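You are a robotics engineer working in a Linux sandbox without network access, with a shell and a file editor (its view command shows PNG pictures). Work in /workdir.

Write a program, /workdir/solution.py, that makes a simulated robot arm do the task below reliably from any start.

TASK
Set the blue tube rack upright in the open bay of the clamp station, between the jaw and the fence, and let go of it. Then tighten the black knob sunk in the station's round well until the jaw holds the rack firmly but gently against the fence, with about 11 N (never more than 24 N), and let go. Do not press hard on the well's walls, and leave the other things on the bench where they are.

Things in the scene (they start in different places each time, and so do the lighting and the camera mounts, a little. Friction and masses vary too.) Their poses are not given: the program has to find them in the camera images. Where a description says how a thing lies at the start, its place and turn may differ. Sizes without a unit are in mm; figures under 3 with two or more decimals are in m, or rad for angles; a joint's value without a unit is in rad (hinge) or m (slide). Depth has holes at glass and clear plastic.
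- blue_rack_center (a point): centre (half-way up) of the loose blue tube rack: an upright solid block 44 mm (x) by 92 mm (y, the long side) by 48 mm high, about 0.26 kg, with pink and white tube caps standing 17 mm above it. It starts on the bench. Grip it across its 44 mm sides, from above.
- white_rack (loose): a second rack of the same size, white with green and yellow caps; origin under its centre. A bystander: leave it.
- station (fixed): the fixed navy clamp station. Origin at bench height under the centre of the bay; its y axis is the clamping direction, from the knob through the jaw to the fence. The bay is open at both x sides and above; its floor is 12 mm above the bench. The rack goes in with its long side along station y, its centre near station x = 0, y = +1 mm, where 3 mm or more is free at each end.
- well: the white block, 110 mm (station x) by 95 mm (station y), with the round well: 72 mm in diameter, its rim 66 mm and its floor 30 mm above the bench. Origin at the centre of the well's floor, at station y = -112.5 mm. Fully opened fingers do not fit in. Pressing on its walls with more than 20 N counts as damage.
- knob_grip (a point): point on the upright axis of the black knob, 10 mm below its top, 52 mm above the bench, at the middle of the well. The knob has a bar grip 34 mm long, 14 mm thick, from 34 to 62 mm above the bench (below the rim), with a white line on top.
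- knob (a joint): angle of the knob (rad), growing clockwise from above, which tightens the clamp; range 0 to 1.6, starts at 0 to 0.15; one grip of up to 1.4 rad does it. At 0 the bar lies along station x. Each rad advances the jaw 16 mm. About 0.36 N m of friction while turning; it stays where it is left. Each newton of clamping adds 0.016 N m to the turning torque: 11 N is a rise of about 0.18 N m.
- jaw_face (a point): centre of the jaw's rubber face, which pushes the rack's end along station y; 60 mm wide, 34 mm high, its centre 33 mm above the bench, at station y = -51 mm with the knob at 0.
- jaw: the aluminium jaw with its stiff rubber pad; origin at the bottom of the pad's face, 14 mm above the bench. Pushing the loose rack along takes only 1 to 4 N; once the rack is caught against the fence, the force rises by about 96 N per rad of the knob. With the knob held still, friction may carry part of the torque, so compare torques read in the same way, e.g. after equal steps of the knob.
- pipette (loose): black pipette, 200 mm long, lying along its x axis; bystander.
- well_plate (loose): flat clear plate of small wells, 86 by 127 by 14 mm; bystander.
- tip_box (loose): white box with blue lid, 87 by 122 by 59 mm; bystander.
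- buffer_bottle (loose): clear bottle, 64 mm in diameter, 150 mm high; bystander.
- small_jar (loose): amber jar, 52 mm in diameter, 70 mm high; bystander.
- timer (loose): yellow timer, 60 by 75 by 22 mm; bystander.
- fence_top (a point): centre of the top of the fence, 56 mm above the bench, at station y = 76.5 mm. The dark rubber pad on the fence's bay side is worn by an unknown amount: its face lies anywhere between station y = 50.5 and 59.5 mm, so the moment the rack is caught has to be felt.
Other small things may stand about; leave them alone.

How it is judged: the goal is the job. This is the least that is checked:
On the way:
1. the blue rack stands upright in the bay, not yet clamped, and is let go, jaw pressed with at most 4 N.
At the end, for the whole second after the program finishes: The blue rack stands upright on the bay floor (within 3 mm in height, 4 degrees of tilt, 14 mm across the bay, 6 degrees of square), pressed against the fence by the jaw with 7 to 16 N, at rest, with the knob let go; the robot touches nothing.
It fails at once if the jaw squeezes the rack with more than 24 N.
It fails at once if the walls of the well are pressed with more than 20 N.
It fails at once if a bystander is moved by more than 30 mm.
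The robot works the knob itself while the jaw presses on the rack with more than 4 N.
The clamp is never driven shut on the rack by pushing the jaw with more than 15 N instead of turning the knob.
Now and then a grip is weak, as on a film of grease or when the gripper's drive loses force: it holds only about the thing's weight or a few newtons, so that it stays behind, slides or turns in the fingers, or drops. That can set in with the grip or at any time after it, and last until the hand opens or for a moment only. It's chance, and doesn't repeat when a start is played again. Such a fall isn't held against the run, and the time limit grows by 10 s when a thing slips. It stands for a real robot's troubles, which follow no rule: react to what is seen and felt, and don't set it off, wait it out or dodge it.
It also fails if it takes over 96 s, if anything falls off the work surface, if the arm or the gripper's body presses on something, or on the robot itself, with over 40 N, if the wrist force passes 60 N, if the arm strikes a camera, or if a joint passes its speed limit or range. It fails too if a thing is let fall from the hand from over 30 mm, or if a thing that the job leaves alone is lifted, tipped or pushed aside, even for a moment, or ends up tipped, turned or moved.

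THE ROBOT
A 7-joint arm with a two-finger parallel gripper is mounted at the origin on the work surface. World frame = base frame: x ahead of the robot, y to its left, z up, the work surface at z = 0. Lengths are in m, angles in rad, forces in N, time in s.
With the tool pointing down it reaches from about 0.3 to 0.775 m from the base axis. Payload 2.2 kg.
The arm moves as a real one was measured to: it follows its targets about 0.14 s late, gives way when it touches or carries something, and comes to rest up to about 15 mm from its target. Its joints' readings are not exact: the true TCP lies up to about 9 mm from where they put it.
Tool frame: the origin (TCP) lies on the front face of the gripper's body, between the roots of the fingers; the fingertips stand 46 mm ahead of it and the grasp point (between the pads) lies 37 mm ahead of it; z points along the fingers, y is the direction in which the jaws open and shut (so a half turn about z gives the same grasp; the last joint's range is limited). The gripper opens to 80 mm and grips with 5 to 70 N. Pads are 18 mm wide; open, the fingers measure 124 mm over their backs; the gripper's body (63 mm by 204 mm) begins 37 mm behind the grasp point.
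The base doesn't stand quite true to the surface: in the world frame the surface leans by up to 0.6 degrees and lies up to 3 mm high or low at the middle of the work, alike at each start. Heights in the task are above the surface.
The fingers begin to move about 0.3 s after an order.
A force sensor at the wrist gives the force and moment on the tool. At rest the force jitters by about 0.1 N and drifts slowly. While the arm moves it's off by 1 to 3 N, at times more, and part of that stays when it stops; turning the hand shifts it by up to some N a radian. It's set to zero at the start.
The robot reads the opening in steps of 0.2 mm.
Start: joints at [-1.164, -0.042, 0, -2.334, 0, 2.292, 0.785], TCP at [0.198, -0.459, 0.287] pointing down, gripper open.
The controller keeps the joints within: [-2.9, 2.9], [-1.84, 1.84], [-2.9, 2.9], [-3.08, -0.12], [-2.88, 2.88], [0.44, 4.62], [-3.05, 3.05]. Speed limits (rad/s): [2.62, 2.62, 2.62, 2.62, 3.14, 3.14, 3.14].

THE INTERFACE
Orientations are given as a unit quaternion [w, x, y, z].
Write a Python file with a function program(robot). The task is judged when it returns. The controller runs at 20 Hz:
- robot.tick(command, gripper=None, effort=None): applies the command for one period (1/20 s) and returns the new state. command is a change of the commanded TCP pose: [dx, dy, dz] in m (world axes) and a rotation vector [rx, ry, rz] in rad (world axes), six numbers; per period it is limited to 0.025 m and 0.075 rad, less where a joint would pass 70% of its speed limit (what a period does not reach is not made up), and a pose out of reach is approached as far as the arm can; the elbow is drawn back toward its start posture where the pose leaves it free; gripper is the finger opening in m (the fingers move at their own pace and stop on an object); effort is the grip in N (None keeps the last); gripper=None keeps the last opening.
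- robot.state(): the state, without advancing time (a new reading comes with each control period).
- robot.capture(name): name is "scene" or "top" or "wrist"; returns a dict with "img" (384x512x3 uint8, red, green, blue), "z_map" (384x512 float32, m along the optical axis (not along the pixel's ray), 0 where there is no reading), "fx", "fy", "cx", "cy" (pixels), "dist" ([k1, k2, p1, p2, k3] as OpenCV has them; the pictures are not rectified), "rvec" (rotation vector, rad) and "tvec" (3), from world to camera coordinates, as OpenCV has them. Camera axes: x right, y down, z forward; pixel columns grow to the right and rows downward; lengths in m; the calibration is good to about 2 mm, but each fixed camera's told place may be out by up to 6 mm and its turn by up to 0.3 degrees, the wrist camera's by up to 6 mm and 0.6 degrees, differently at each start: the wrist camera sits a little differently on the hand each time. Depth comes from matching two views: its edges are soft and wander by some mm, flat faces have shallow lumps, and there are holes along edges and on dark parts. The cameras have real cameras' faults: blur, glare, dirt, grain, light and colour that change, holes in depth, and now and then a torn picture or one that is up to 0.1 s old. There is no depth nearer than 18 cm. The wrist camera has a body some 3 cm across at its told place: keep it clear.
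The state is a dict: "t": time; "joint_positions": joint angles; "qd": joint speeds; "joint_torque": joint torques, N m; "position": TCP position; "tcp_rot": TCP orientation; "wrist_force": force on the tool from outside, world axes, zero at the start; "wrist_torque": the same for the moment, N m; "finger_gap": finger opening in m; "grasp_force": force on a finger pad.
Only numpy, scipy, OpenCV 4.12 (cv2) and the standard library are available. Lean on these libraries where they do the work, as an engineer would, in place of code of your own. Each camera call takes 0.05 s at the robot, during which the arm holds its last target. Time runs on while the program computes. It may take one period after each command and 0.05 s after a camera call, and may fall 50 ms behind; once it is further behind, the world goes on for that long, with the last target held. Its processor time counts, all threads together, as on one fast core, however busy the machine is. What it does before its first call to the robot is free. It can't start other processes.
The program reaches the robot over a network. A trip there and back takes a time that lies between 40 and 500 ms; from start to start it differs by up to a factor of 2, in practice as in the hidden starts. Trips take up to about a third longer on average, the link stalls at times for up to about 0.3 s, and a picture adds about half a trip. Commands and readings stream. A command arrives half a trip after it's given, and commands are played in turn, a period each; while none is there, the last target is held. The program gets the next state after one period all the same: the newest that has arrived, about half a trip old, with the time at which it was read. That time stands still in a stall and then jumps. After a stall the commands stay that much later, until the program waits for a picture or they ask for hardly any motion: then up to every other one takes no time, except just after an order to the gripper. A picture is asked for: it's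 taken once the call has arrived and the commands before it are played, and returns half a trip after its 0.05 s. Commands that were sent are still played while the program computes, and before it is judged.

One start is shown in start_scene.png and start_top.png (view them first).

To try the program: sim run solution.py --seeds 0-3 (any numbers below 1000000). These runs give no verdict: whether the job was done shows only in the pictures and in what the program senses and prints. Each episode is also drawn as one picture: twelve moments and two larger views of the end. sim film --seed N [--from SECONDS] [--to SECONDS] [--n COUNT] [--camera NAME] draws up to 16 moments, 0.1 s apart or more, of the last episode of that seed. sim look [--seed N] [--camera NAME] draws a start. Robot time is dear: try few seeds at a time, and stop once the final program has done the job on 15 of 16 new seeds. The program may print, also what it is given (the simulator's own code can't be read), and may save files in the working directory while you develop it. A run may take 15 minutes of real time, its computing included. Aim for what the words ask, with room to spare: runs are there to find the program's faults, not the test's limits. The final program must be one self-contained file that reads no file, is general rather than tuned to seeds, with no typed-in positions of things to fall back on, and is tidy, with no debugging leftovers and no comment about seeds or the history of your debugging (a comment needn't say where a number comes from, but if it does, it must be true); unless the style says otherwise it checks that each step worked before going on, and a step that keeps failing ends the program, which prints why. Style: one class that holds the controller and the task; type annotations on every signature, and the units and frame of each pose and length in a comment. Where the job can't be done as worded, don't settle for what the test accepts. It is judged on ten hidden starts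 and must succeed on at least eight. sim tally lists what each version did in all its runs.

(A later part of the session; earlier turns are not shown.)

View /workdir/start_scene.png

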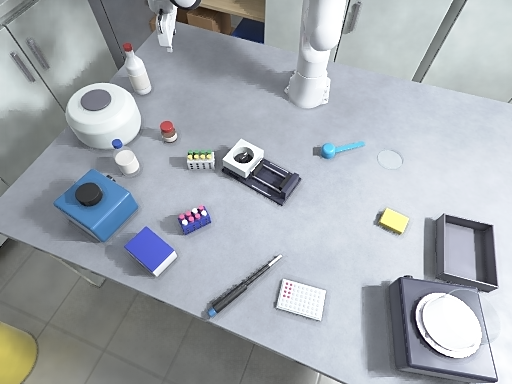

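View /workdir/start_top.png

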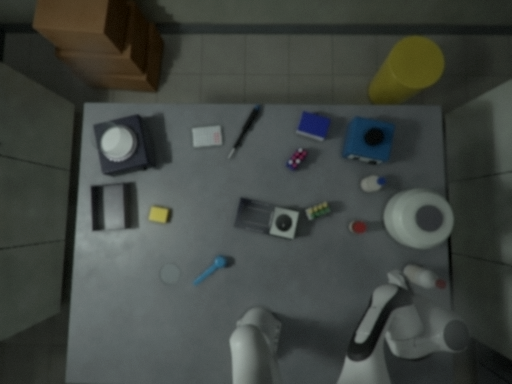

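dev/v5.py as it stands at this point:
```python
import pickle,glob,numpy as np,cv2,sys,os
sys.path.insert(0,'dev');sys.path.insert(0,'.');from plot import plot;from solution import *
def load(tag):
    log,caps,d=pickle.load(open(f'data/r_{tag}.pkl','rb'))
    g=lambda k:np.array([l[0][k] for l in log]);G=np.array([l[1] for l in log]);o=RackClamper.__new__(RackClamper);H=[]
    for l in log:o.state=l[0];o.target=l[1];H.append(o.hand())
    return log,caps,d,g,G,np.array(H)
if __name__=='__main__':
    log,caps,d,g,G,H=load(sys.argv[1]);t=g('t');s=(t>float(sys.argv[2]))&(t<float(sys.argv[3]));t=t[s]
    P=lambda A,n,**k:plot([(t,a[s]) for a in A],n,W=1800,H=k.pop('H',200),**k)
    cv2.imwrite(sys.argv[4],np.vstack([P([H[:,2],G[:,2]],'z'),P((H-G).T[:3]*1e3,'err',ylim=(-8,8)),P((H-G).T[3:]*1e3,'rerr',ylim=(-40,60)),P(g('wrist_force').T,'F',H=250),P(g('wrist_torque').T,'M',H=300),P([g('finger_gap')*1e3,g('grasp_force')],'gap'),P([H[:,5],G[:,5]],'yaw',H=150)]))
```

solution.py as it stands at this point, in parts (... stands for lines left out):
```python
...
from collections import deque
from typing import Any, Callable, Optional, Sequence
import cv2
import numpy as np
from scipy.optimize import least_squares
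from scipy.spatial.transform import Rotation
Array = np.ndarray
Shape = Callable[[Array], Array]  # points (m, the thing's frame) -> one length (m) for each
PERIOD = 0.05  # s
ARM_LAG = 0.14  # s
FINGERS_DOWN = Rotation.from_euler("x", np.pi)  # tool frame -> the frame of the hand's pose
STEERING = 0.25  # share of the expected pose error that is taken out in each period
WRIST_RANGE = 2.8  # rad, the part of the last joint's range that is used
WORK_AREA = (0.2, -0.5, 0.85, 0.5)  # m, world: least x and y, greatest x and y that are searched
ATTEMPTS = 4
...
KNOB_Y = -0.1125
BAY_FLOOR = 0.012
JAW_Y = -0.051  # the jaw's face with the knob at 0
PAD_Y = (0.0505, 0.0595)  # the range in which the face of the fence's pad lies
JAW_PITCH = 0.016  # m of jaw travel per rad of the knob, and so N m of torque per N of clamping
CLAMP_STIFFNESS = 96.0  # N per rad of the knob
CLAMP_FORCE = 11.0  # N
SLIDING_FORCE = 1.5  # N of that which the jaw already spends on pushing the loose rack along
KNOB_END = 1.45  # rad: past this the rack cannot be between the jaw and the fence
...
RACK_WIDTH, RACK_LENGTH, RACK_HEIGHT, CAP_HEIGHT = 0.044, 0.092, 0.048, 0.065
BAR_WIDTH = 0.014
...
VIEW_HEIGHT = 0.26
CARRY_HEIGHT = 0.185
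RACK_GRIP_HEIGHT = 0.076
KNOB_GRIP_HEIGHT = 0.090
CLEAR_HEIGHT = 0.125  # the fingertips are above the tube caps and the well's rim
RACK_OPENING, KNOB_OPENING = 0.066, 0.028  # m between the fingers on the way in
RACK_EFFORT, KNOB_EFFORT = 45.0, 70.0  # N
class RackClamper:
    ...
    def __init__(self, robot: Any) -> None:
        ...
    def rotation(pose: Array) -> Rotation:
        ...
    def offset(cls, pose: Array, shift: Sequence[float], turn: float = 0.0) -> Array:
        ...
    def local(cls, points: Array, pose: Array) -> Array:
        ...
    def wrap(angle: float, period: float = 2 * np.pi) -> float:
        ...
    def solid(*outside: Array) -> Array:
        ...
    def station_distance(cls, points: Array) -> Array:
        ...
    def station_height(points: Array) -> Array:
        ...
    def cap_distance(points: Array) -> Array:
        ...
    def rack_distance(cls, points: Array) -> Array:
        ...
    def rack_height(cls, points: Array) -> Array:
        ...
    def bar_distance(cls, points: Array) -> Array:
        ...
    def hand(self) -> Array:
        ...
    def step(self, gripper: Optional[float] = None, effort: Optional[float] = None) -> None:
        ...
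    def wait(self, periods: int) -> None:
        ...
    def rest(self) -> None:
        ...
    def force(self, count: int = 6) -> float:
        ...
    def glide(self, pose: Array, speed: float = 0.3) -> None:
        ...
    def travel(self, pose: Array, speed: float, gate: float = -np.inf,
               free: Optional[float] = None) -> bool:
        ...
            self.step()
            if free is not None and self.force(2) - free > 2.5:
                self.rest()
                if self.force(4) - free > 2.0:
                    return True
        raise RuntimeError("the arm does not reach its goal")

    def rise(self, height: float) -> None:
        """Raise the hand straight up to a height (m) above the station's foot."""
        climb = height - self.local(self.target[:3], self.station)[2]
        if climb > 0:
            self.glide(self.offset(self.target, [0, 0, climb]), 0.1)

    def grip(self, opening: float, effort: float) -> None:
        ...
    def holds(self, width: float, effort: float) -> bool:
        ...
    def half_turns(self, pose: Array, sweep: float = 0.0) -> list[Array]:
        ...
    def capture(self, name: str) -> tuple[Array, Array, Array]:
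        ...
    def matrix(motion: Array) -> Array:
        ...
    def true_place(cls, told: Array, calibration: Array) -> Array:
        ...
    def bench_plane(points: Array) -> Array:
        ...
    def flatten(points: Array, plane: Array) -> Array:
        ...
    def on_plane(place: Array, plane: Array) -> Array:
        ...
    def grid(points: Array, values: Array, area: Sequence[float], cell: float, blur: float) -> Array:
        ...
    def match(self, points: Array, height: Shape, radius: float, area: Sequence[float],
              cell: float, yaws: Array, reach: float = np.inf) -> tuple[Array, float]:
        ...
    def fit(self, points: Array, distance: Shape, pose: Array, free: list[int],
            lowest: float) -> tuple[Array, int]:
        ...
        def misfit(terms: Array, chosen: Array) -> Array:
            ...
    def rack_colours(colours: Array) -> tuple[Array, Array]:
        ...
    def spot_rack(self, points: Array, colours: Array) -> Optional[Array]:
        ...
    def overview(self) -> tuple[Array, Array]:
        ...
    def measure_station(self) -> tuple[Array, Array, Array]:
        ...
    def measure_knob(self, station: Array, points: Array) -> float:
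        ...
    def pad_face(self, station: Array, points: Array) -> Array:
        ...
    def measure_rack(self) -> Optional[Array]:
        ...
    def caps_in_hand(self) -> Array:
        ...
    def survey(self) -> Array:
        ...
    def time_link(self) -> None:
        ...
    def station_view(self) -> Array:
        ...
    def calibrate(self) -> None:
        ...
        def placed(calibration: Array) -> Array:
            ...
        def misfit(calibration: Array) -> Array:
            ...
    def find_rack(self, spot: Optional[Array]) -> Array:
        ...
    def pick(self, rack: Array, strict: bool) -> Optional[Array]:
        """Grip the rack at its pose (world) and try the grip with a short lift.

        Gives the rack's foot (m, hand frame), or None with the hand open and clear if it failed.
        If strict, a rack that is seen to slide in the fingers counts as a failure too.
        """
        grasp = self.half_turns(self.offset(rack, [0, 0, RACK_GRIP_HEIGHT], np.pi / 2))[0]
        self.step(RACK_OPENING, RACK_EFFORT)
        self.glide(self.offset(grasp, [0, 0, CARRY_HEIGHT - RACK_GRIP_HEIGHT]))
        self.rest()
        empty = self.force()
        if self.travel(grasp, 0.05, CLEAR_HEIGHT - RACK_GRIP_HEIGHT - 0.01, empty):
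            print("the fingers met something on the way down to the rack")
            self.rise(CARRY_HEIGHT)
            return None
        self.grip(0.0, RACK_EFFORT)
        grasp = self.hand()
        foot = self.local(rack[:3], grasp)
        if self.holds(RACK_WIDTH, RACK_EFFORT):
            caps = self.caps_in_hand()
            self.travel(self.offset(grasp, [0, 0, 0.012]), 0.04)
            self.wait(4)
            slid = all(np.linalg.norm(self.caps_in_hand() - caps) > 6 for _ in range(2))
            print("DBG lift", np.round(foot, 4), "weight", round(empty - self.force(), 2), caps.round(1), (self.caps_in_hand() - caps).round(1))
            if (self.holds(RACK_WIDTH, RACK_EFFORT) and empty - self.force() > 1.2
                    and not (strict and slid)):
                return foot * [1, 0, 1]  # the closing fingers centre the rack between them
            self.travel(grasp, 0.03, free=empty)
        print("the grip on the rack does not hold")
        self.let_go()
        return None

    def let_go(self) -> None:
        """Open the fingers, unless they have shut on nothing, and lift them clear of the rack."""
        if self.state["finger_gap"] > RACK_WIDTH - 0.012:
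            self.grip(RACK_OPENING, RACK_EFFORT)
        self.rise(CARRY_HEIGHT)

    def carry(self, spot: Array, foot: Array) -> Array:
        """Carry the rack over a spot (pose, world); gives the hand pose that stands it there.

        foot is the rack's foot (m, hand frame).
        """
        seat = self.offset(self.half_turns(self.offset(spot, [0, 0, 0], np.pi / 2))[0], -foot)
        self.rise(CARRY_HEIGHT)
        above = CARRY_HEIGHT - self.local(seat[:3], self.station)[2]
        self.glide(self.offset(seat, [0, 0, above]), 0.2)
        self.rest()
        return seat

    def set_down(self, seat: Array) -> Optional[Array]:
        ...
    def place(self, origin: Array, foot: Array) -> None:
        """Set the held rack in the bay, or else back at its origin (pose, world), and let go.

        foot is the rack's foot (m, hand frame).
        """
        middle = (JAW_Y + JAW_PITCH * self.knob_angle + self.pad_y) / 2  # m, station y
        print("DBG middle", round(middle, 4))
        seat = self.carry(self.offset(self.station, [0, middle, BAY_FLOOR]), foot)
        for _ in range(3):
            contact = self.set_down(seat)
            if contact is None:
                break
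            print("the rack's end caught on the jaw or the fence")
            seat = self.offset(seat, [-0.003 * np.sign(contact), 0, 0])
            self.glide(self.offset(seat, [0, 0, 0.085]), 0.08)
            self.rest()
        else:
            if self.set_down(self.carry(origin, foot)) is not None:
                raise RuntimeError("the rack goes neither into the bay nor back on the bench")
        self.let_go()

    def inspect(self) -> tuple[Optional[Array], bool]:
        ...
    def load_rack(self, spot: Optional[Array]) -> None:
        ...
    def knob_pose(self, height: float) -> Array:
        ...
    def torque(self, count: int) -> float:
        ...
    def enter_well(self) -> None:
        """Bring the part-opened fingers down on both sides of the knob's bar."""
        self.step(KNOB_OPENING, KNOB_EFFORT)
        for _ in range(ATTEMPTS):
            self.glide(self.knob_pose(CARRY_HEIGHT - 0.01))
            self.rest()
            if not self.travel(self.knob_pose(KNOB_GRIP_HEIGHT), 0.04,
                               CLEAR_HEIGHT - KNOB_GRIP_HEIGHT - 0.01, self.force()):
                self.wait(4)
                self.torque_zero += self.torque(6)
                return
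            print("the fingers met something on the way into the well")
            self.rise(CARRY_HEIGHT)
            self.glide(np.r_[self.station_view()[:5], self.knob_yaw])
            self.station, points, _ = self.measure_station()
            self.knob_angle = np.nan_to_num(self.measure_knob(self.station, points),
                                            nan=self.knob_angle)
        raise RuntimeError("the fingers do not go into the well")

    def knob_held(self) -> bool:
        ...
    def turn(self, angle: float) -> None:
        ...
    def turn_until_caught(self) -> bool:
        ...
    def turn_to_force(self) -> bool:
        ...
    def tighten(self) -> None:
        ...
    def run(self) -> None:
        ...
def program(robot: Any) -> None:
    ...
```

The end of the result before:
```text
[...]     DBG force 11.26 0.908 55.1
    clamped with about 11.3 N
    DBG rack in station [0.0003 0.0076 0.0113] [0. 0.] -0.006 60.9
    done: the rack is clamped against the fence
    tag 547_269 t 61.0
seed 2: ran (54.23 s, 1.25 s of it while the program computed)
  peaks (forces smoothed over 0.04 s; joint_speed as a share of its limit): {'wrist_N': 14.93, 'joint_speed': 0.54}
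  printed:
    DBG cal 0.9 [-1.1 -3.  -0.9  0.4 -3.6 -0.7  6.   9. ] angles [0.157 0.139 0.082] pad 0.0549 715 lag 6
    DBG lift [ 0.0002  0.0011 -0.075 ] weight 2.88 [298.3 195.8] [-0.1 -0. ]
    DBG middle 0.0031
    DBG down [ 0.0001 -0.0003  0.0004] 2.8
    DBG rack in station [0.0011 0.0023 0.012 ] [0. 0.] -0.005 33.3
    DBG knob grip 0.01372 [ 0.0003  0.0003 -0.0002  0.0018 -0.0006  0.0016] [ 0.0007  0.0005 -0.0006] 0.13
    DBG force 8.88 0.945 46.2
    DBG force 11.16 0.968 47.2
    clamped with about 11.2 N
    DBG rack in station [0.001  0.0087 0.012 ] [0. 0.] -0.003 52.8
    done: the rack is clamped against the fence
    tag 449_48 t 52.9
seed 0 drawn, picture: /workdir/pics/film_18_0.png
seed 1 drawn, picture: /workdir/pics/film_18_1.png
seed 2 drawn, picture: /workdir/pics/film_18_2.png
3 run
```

```bash
cd /workdir; cat > dev/v6.py <<'E'
import sys;sys.path.insert(0,'dev');from v5 import *
rows=[]
for tag in sys.argv[1:]:
    log,caps,d,g,G,H=load(tag);t=g('t');segs=[];prev=None
    for i,l in enumerate(log):
        if l[4] is not None:
            if prev is None or not np.array_equal(prev,l[4]):segs.append([l[4],[]])
            segs[-1][1].append(i)
        prev=l[4]
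    r=[]
    for p,ix in segs:
        L=RackClamper.local(H[ix,:3],np.r_[p[:5],d['station'][5]])*1e3
        r.append(plot([(t[ix],L[:,0]),(t[ix],L[:,1]),(t[ix],L[:,2]/12),(t[ix],np.linalg.norm(H[ix,3:]-p[3:],axis=1)*100)],W=330,H=260,ylim=(-6,9)))
    r=(r+[r[0]*0+255]*6)[:6];rows.append(np.hstack(r))
cv2.imwrite('a.png',np.vstack(rows))
E
python3 dev/v6.py 454_101 547_269 449_48; python3 - <<'E'
import sys;sys.path.insert(0,'dev');from v5 import *
o=[]
for tag in('454_101','547_269','449_48'):
    log,caps,d,g,G,H=load(tag);print([(n,round(s['t'],1)) for n,c,s in caps]);o.append(np.hstack([caps[k][1]['img'][...,::-1] for k in(5,9,10,-1)]))
cv2.imwrite('b.png',np.vstack(o))
E
```

View /workdir/a.png

View /workdir/b.png

```text
[('wrist', 0.1), ('wrist', 0.3), ('wrist', 0.5), ('scene', 0.6), ('top', 0.9), ('wrist', 4.3), ('wrist', 5.8), ('wrist', 9.9), ('wrist', 12.3), ('wrist', 18.8), ('wrist', 20.9), ('wrist', 21.1), ('wrist', 34.2), ('wrist', 56.2)]
[('wrist', 0.1), ('wrist', 0.3), ('wrist', 0.5), ('scene', 0.7), ('top', 1.0), ('wrist', 5.7), ('wrist', 8.0), ('wrist', 12.9), ('wrist', 15.8), ('wrist', 23.6), ('wrist', 25.8), ('wrist', 26.0), ('wrist', 39.5), ('wrist', 60.9)]
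[('wrist', 0.1), ('wrist', 0.2), ('wrist', 0.4), ('scene', 0.5), ('top', 0.7), ('wrist', 3.9), ('wrist', 5.1), ('wrist', 9.2), ('wrist', 11.9), ('wrist', 18.9), ('wrist', 21.1), ('wrist', 21.2), ('wrist', 33.3), ('wrist', 52.8)]
```

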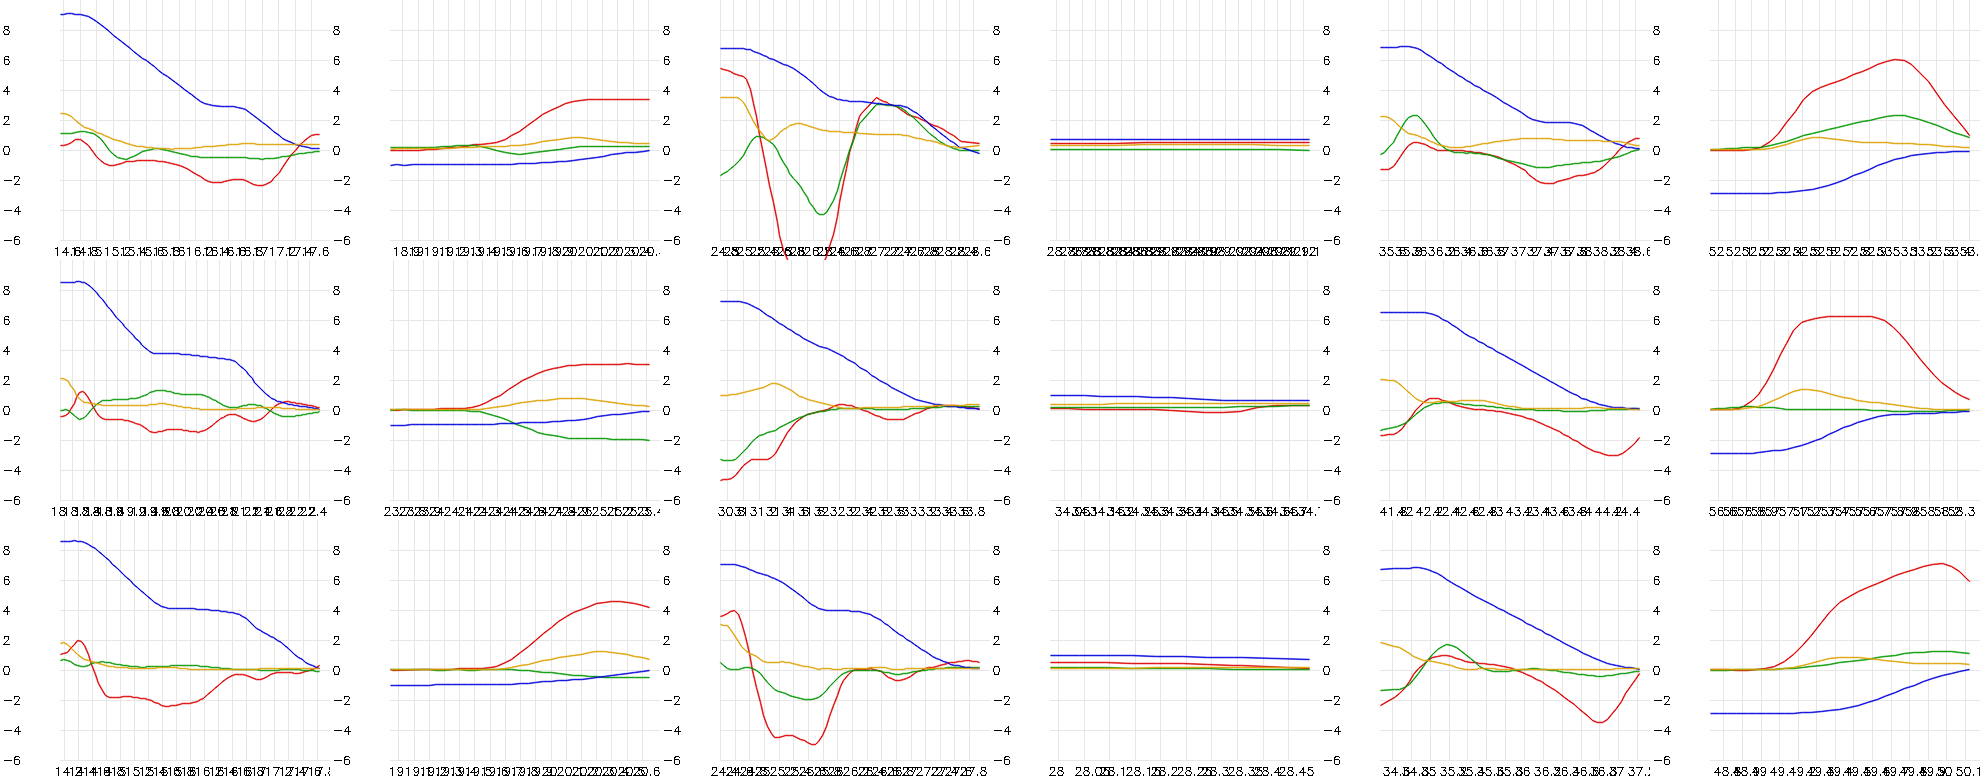

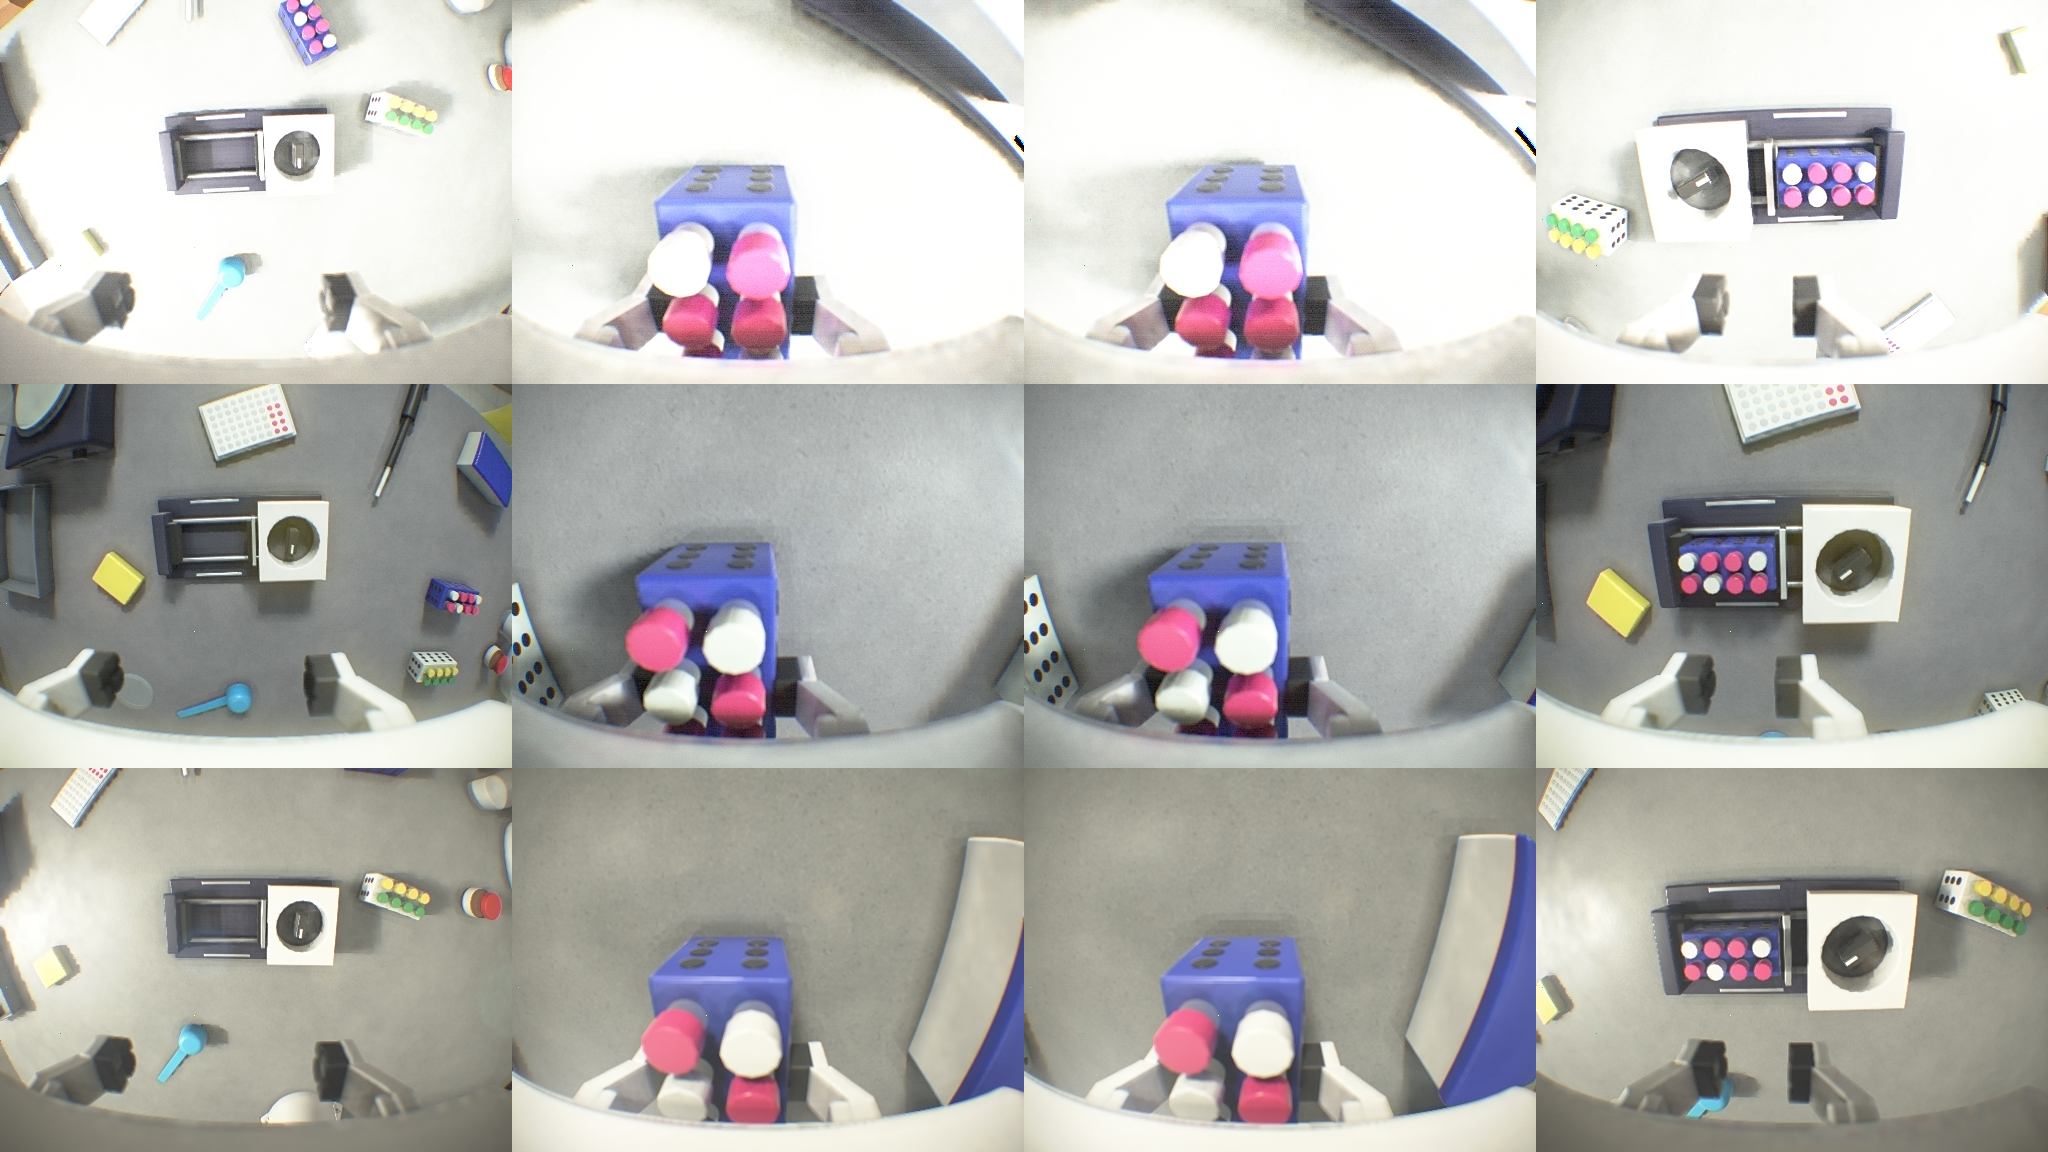

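```bash
cd /workdir; cat > dev/id.py <<'E'
import sys;sys.path.insert(0,'dev');from v5 import *
np.set_printoptions(precision=4,suppress=True,linewidth=170)
DH=[(0,.333,0),(0,0,-1),(0,.316,1),(.0825,0,1),(-.0825,.384,-1),(0,0,1),(.088,0,1)]
def fk(q):
    T=np.eye(4);Z=[];O=[]
    for (a,d,al),t in zip(DH,q):
        ca,sa=(1,0) if al==0 else (0,al);c,s=np.cos(t),np.sin(t)
        T=T@np.array([[c,-s,0,a],[s*ca,c*ca,-sa,-d*sa],[s*sa,c*sa,ca,d*ca],[0,0,0,1]]);Z.append(T[:3,2]);O.append(T[:3,3])
    return T,np.array(Z),np.array(O)
def jac(q,p):
    T,Z,O=fk(q);return np.vstack([np.cross(Z,p-O).T,Z.T])
if __name__=='__main__':
  D=[];
  for tag in sys.argv[1:]:
    log,caps,d,g,G,H=load(tag);q=g('joint_positions');qd=g('qd');P=g('position')
    for i in(0,300,700):T=fk(q[i])[0];print(T[:3,:3].T@(P[i]-T[:3,3]))
    n=d['lag']-3;t=g('t')
    dq=np.array([np.linalg.pinv(jac(q[i],P[i]))@(G[max(i-n,0)]-H[i]) for i in range(len(q))])
    free=(g('grasp_force')<50)&(np.abs(qd).max(1)<.25);D.append(np.c_[dq,qd,g('grasp_force')>5][free])
    if len(D)==1:
        s=(t>13)&(t<39);im=np.vstack([plot([(t[s],dq[s,j]*1e3),(t[s],qd[s,j]*200)],f'j{j+1}',ylim=(-35,35),H=220,W=1900) for j in range(7)]);cv2.imwrite('b.png',im)
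  D=np.vstack(D)
  ims=[plot([(np.clip(D[D[:,14]==k,7+j],-.15,.15),D[D[:,14]==k,j]*1e3) for k in(0,1)],f'j{j+1}',W=480,H=400,pts=True,ylim=(-40,40)) for j in range(7)];ims.append(ims[0]*0)
  cv2.imwrite('a.png',np.vstack([np.hstack(ims[:4]),np.hstack(ims[4:])]))
E
python3 dev/id.py 454_101 547_269 449_48
```

View /workdir/a.png

View /workdir/b.png

```text
[-0.    -0.     0.173]
[0.    0.    0.173]
[0.    0.    0.173]
[-0.    -0.     0.173]
[ 0.    -0.     0.173]
[-0.    -0.     0.173]
[-0.    -0.     0.173]
[ 0.    -0.     0.173]
[-0.    -0.     0.173]
```

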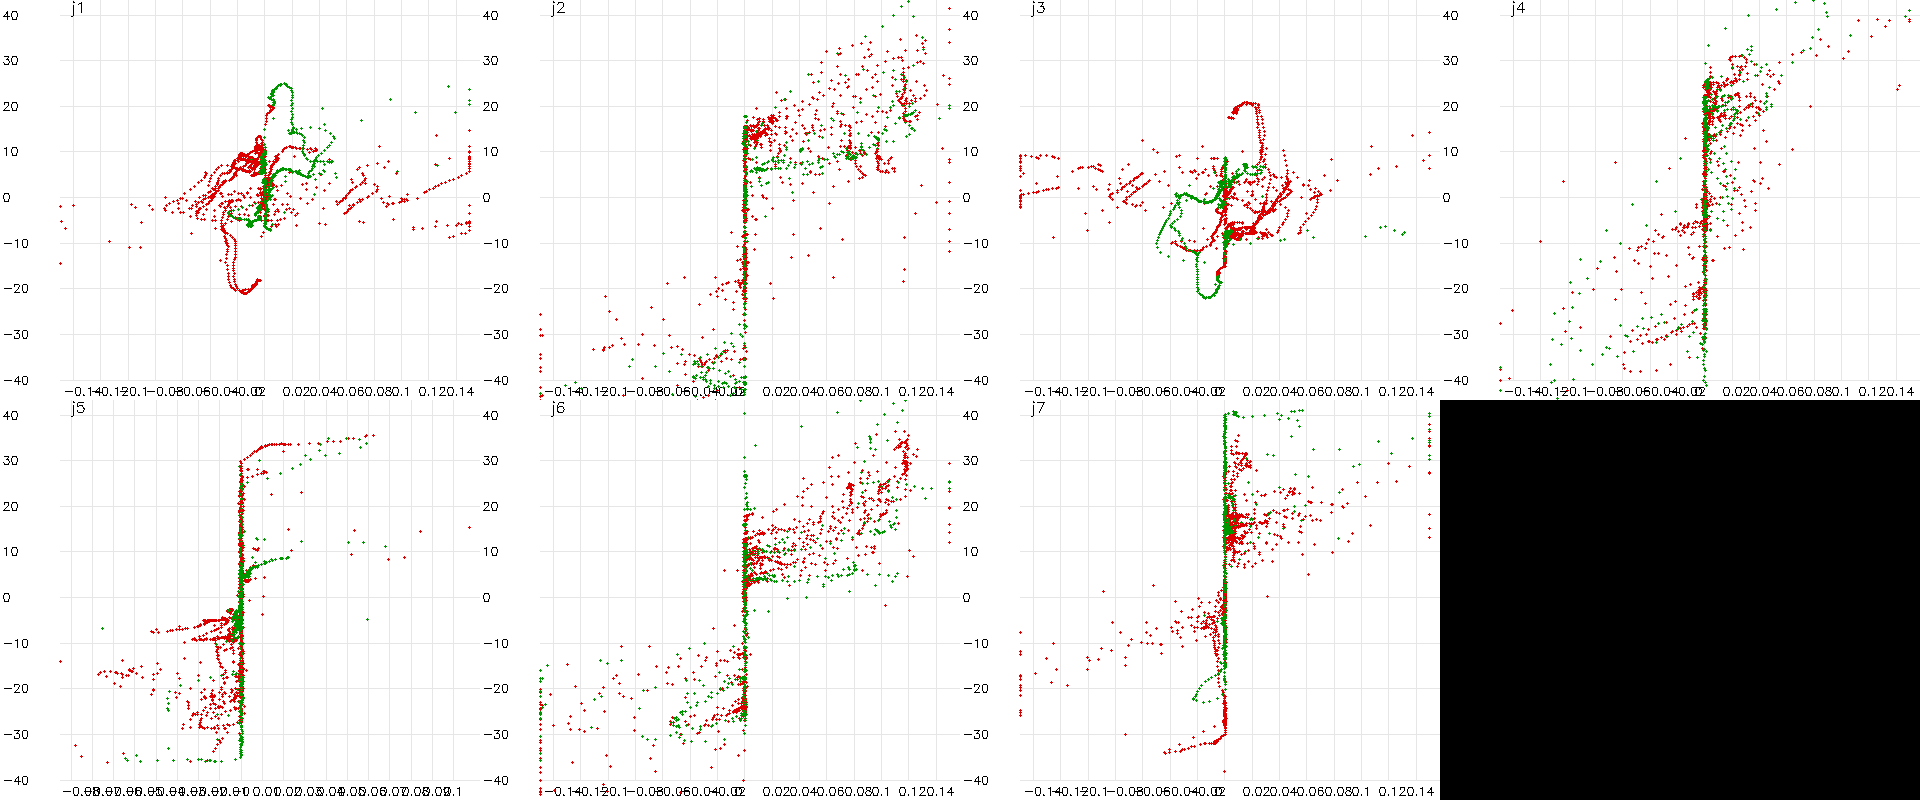

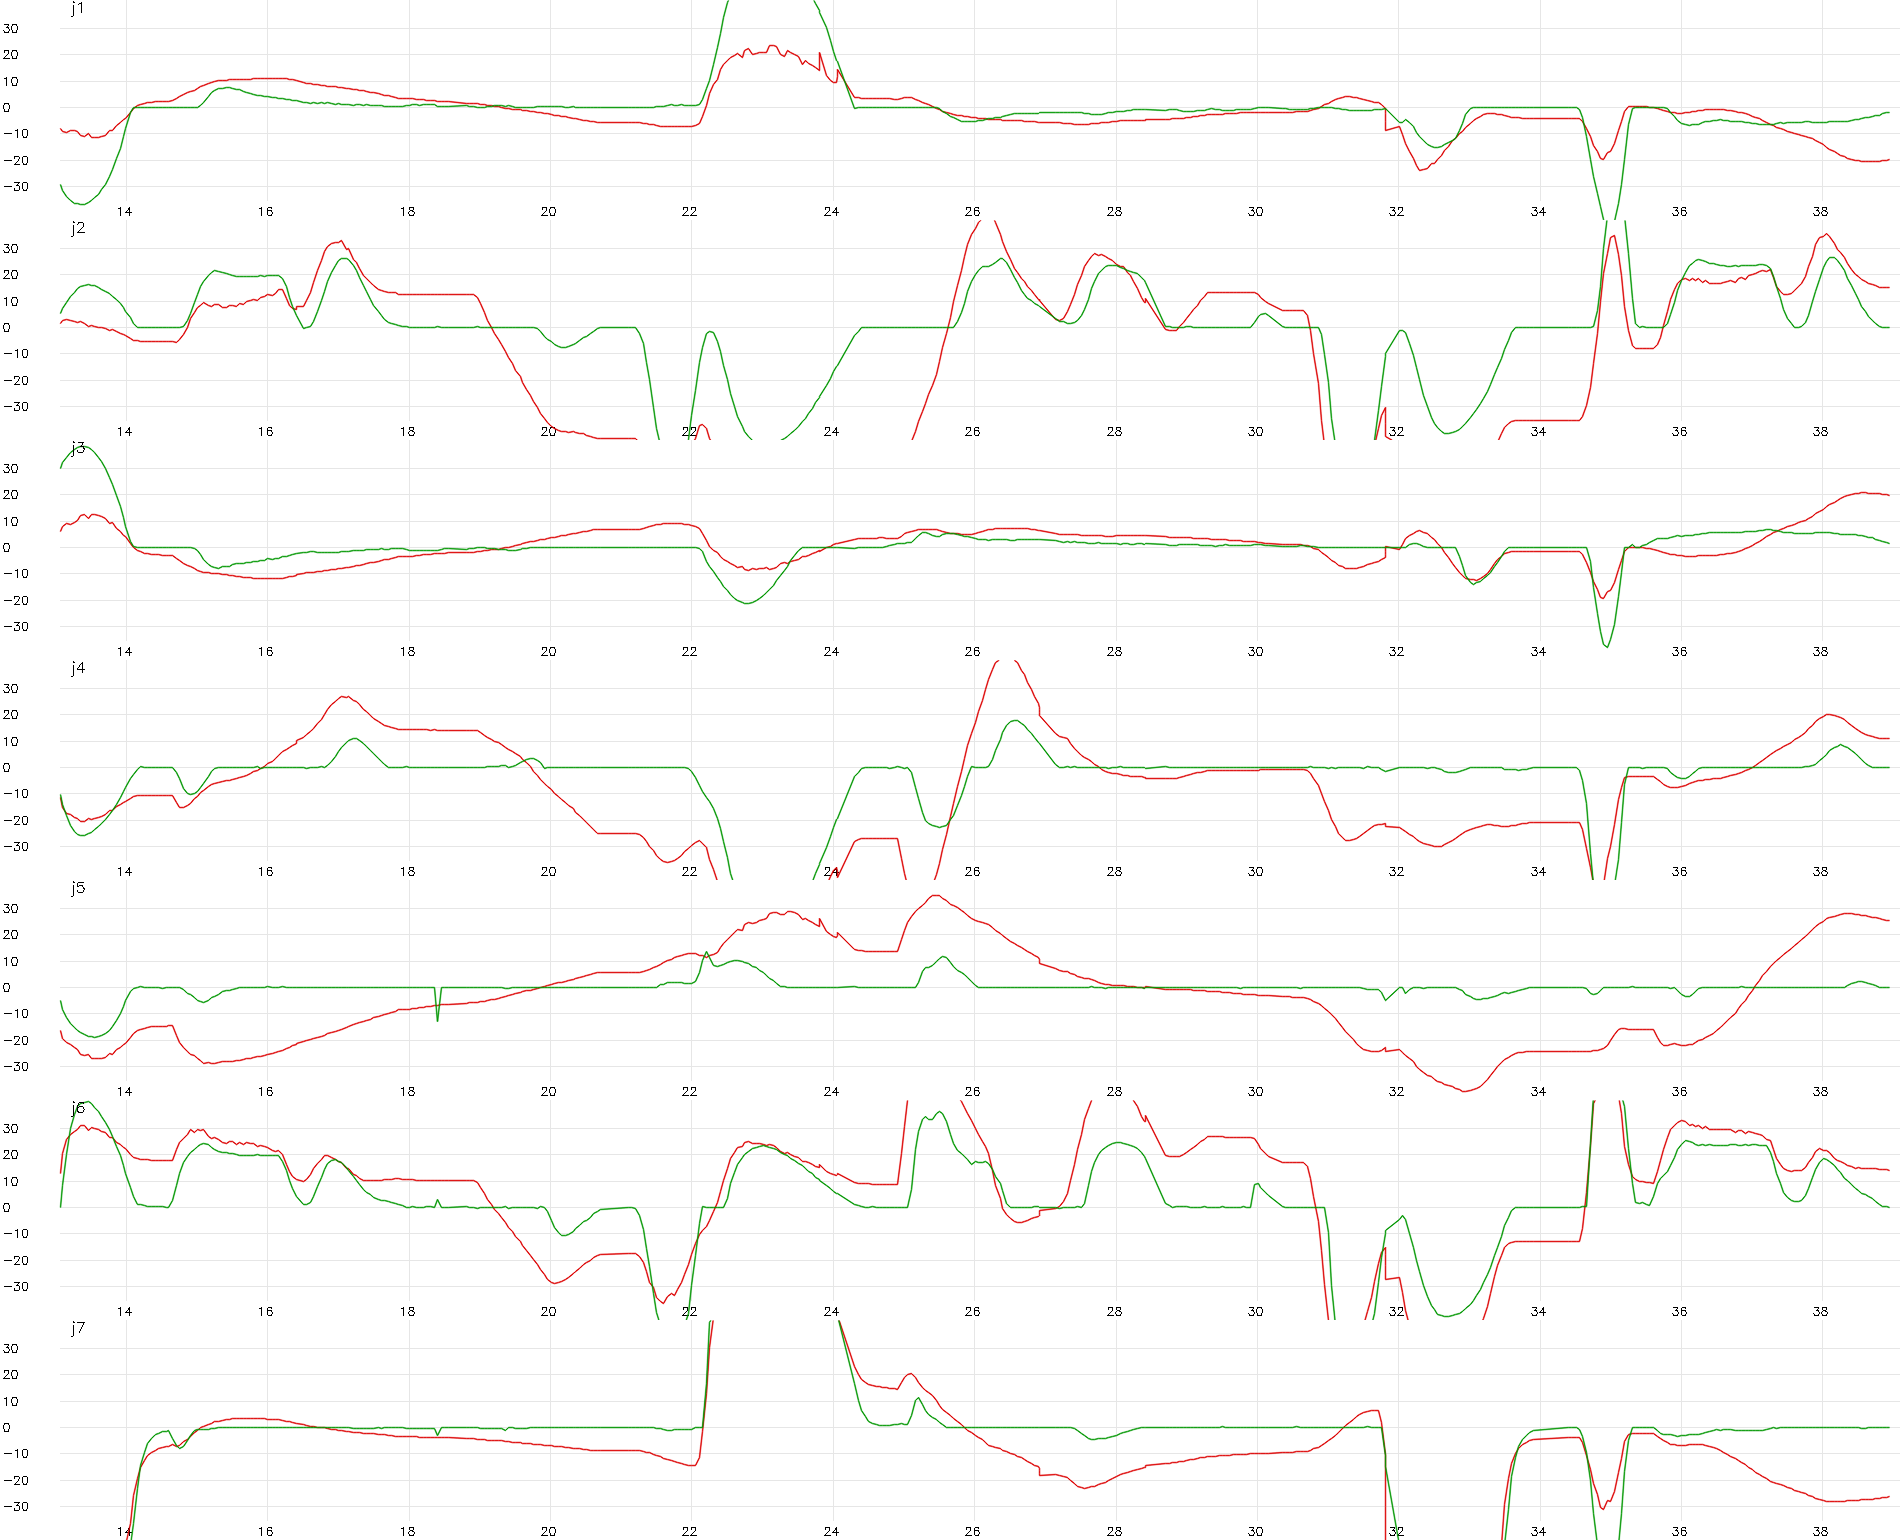

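```bash
cd /workdir; cat > dev/e.py <<'EOF'
s=open('solution.py').read()
def between(a,b,new):
    global s
    i=s.index(a);j=s.index(b,i) if b else len(s);s=s[:i]+new+s[j:]
def rep(a,b):
    global s
    assert s.count(a)==1,(a,s.count(a));s=s.replace(a,b)
def save(): open('solution.py','w').write(s)
EOF
cat dev/e.py - > dev/ed.py <<'EOF'
rep('''    def rise(self, height''','''    def line_up(self, pose: Array, speed: float = 0.3) -> None:
        """Glide at speed (m/s) to rest above a pose (world), ready to travel down onto it.

        The last stretch runs outward and down, the way the shoulder and the elbow turn in the
        descent, so that their stiction is taken up before it matters.
        """
        height = self.local(pose[:3], self.station)[2]
        above = self.offset(pose, [0, 0, max(CARRY_HEIGHT - 0.025 - height, 0.06)])
        inward = -0.03 * pose[:2] / np.linalg.norm(pose[:2])  # m, world
        self.glide(above + np.r_[inward, 0.03, 0, 0, 0], speed)
        self.glide(above, 0.06)
        self.rest()

    def rise(self, height''')
rep('''        self.glide(self.offset(grasp, [0, 0, CARRY_HEIGHT - RACK_GRIP_HEIGHT]))
        self.rest()
''','''        self.line_up(grasp)
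''')
rep('''        above = CARRY_HEIGHT - self.local(seat[:3], self.station)[2]
        self.glide(self.offset(seat, [0, 0, above]), 0.2)
        self.rest()
''','''        self.line_up(seat, 0.2)
''')
rep('''            self.glide(self.offset(seat, [0, 0, 0.085]), 0.08)
            self.rest()
''','''            self.rise(CARRY_HEIGHT)
            self.line_up(seat, 0.2)
''')
rep('''            self.glide(self.knob_pose(CARRY_HEIGHT - 0.01))
            self.rest()
''','''            self.line_up(self.knob_pose(KNOB_GRIP_HEIGHT))
''')
save()
EOF
python3 dev/ed.py; cat solution.py dev/wrap.py > dev/t.py; sim run dev/t.py --seeds 0,3,4,5 | tee out.txt; python3 dev/v6.py $(grep -oP 'tag \K\S+' out.txt)
```

View /workdir/a.png

```text
seed 0: ran (57.65 s, 1.23 s of it while the program computed)
  peaks (forces smoothed over 0.04 s; joint_speed as a share of its limit): {'wrist_N': 15.52, 'joint_speed': 0.53}
  printed:
    DBG cal 1.35 [-3.7 -1.6 -0.5  2.5  8.1  3.6  3.5  6.7] angles [0.074 0.032 0.033] pad 0.0575 751 lag 6
    DBG lift [ 0.0002 -0.0008 -0.0761] weight 3.1 [302.5 226.4] [-0.5  0.5]
    DBG middle 0.0035
    DBG down [-0.0005  0.0012  0.0006] 3.3
    DBG rack in station [-0.0019  0.0029  0.0121] [0. 0.] -0.003 34.2
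    DBG knob grip 0.01372 [ 0.0002  0.0006 -0.0001  0.0021 -0.0008  0.0022] [-0.0005 -0.0008  0.0002] 0.12
    DBG force 8.33 1.107 48.9
    DBG force 10.4 1.129 49.7
    DBG force 11.56 1.135 50.4
    clamped with about 11.6 N
    DBG rack in station [-0.0021  0.0117  0.0121] [0. 0.] 0.005 56.2
    done: the rack is clamped against the fence
    tag 455_101 t 56.3083
seed 3: ran (58.5 s, 1.27 s of it while the program computed)
  peaks (forces smoothed over 0.04 s; joint_speed as a share of its limit): {'wrist_N': 12.75, 'joint_speed': 0.45}
  printed:
    DBG cal 1.05 [-1.5  1.8  0.9  2.7  4.2  1.5  7.5  6. ] angles [0.07  0.102 0.112] pad 0.0571 618 lag 7
    DBG lift [ 0.0002  0.0001 -0.0762] weight 2.97 [291.5 216.5] [0.1 0.1]
    DBG middle 0.0038
    DBG down [-0.     -0.0003 -0.0003] 4.1
    DBG rack in station [0.0016 0.004  0.0114] [0. 0.] -0.003 34.8
    DBG knob grip 0.01372 [ 0.     -0.0006 -0.0001  0.0032 -0.0004  0.0007] [ 0.0002 -0.0003  0.0001] 0.18
    DBG force 8.74 1.104 49.5
    DBG force 10.35 1.125 50.3
    DBG force 11.29 1.131 50.9
    clamped with about 11.3 N
    DBG rack in station [0.0014 0.0111 0.0116] [0. 0.] -0.002 57.0
    done: the rack is clamped against the fence
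    tag 543_89 t 57.0917
seed 4: ran (59.88 s, 1.22 s of it while the program computed)
  peaks (forces smoothed over 0.04 s; joint_speed as a share of its limit): {'wrist_N': 12.98, 'joint_speed': 0.48}
  printed:
    DBG cal 1.4 [-1.3  2.1  0.9  2.8  1.9  0.9  7.4  3.6] angles [0.164 0.117 0.128] pad 0.0595 608 lag 7
    DBG lift [ 0.0003 -0.0003 -0.076 ] weight 2.85 [282.3 219.4] [-0.1  0.2]
    DBG middle 0.0053
    DBG down [ 0.0004 -0.0003 -0.0004] 3.6
    DBG rack in station [0.001  0.0067 0.0115] [0. 0.] -0.003 35.7
    DBG knob grip 0.01372 [ 0.0001  0.0002 -0.     -0.0005 -0.0002  0.0019] [ 0.0006  0.0003 -0.001 ] 0.09
    DBG force 8.26 1.244 50.7
    DBG force 10.54 1.265 51.6
    clamped with about 10.5 N
    DBG rack in station [0.0013 0.0142 0.0118] [0. 0.] 0.006 58.4
    done: the rack is clamped against the fence
    tag 657_57 t 58.5417
seed 5: ran (62.18 s, 1.18 s of it while the program computed)
  peaks (forces smoothed over 0.04 s; joint_speed as a share of its limit): {'wrist_N': 8.86, 'joint_speed': 0.44}
  printed:
    DBG cal 1.4 [-2.3  5.6  2.1 -0.4 -1.  -0.1  5.4  7.5] angles [0.286 0.157 0.141] pad 0.0582 619 lag 7
    DBG lift [-0.0001  0.001  -0.076 ] weight 2.19 [264.6 197.6] [0.  0.1]
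    DBG middle 0.0048
    DBG down [ 0.0004 -0.0004 -0.0004] 3.5
    DBG rack in station [0.0007 0.0064 0.0109] [0. 0.] 0.001 36.4
    DBG knob grip 0.01372 [ 0.0007 -0.0003 -0.0006 -0.0004 -0.0007  0.0041] [-0.0001 -0.0005 -0.0031] 0.07
    DBG force 7.58 1.196 52.7
    DBG force 8.77 1.217 53.4
    DBG force 10.75 1.238 54.4
    clamped with about 10.7 N
    DBG rack in station [0.0008 0.0125 0.0113] [0. 0.] -0.012 60.7
    done: the rack is clamped against the fence
    tag 582_133 t 60.8417
seed 0 drawn, picture: /workdir/pics/film_22_0.png
seed 3 drawn, picture: /workdir/pics/film_22_3.png
seed 4 drawn, picture: /workdir/pics/film_22_4.png
seed 5 drawn, picture: /workdir/pics/film_22_5.png
4 run
```

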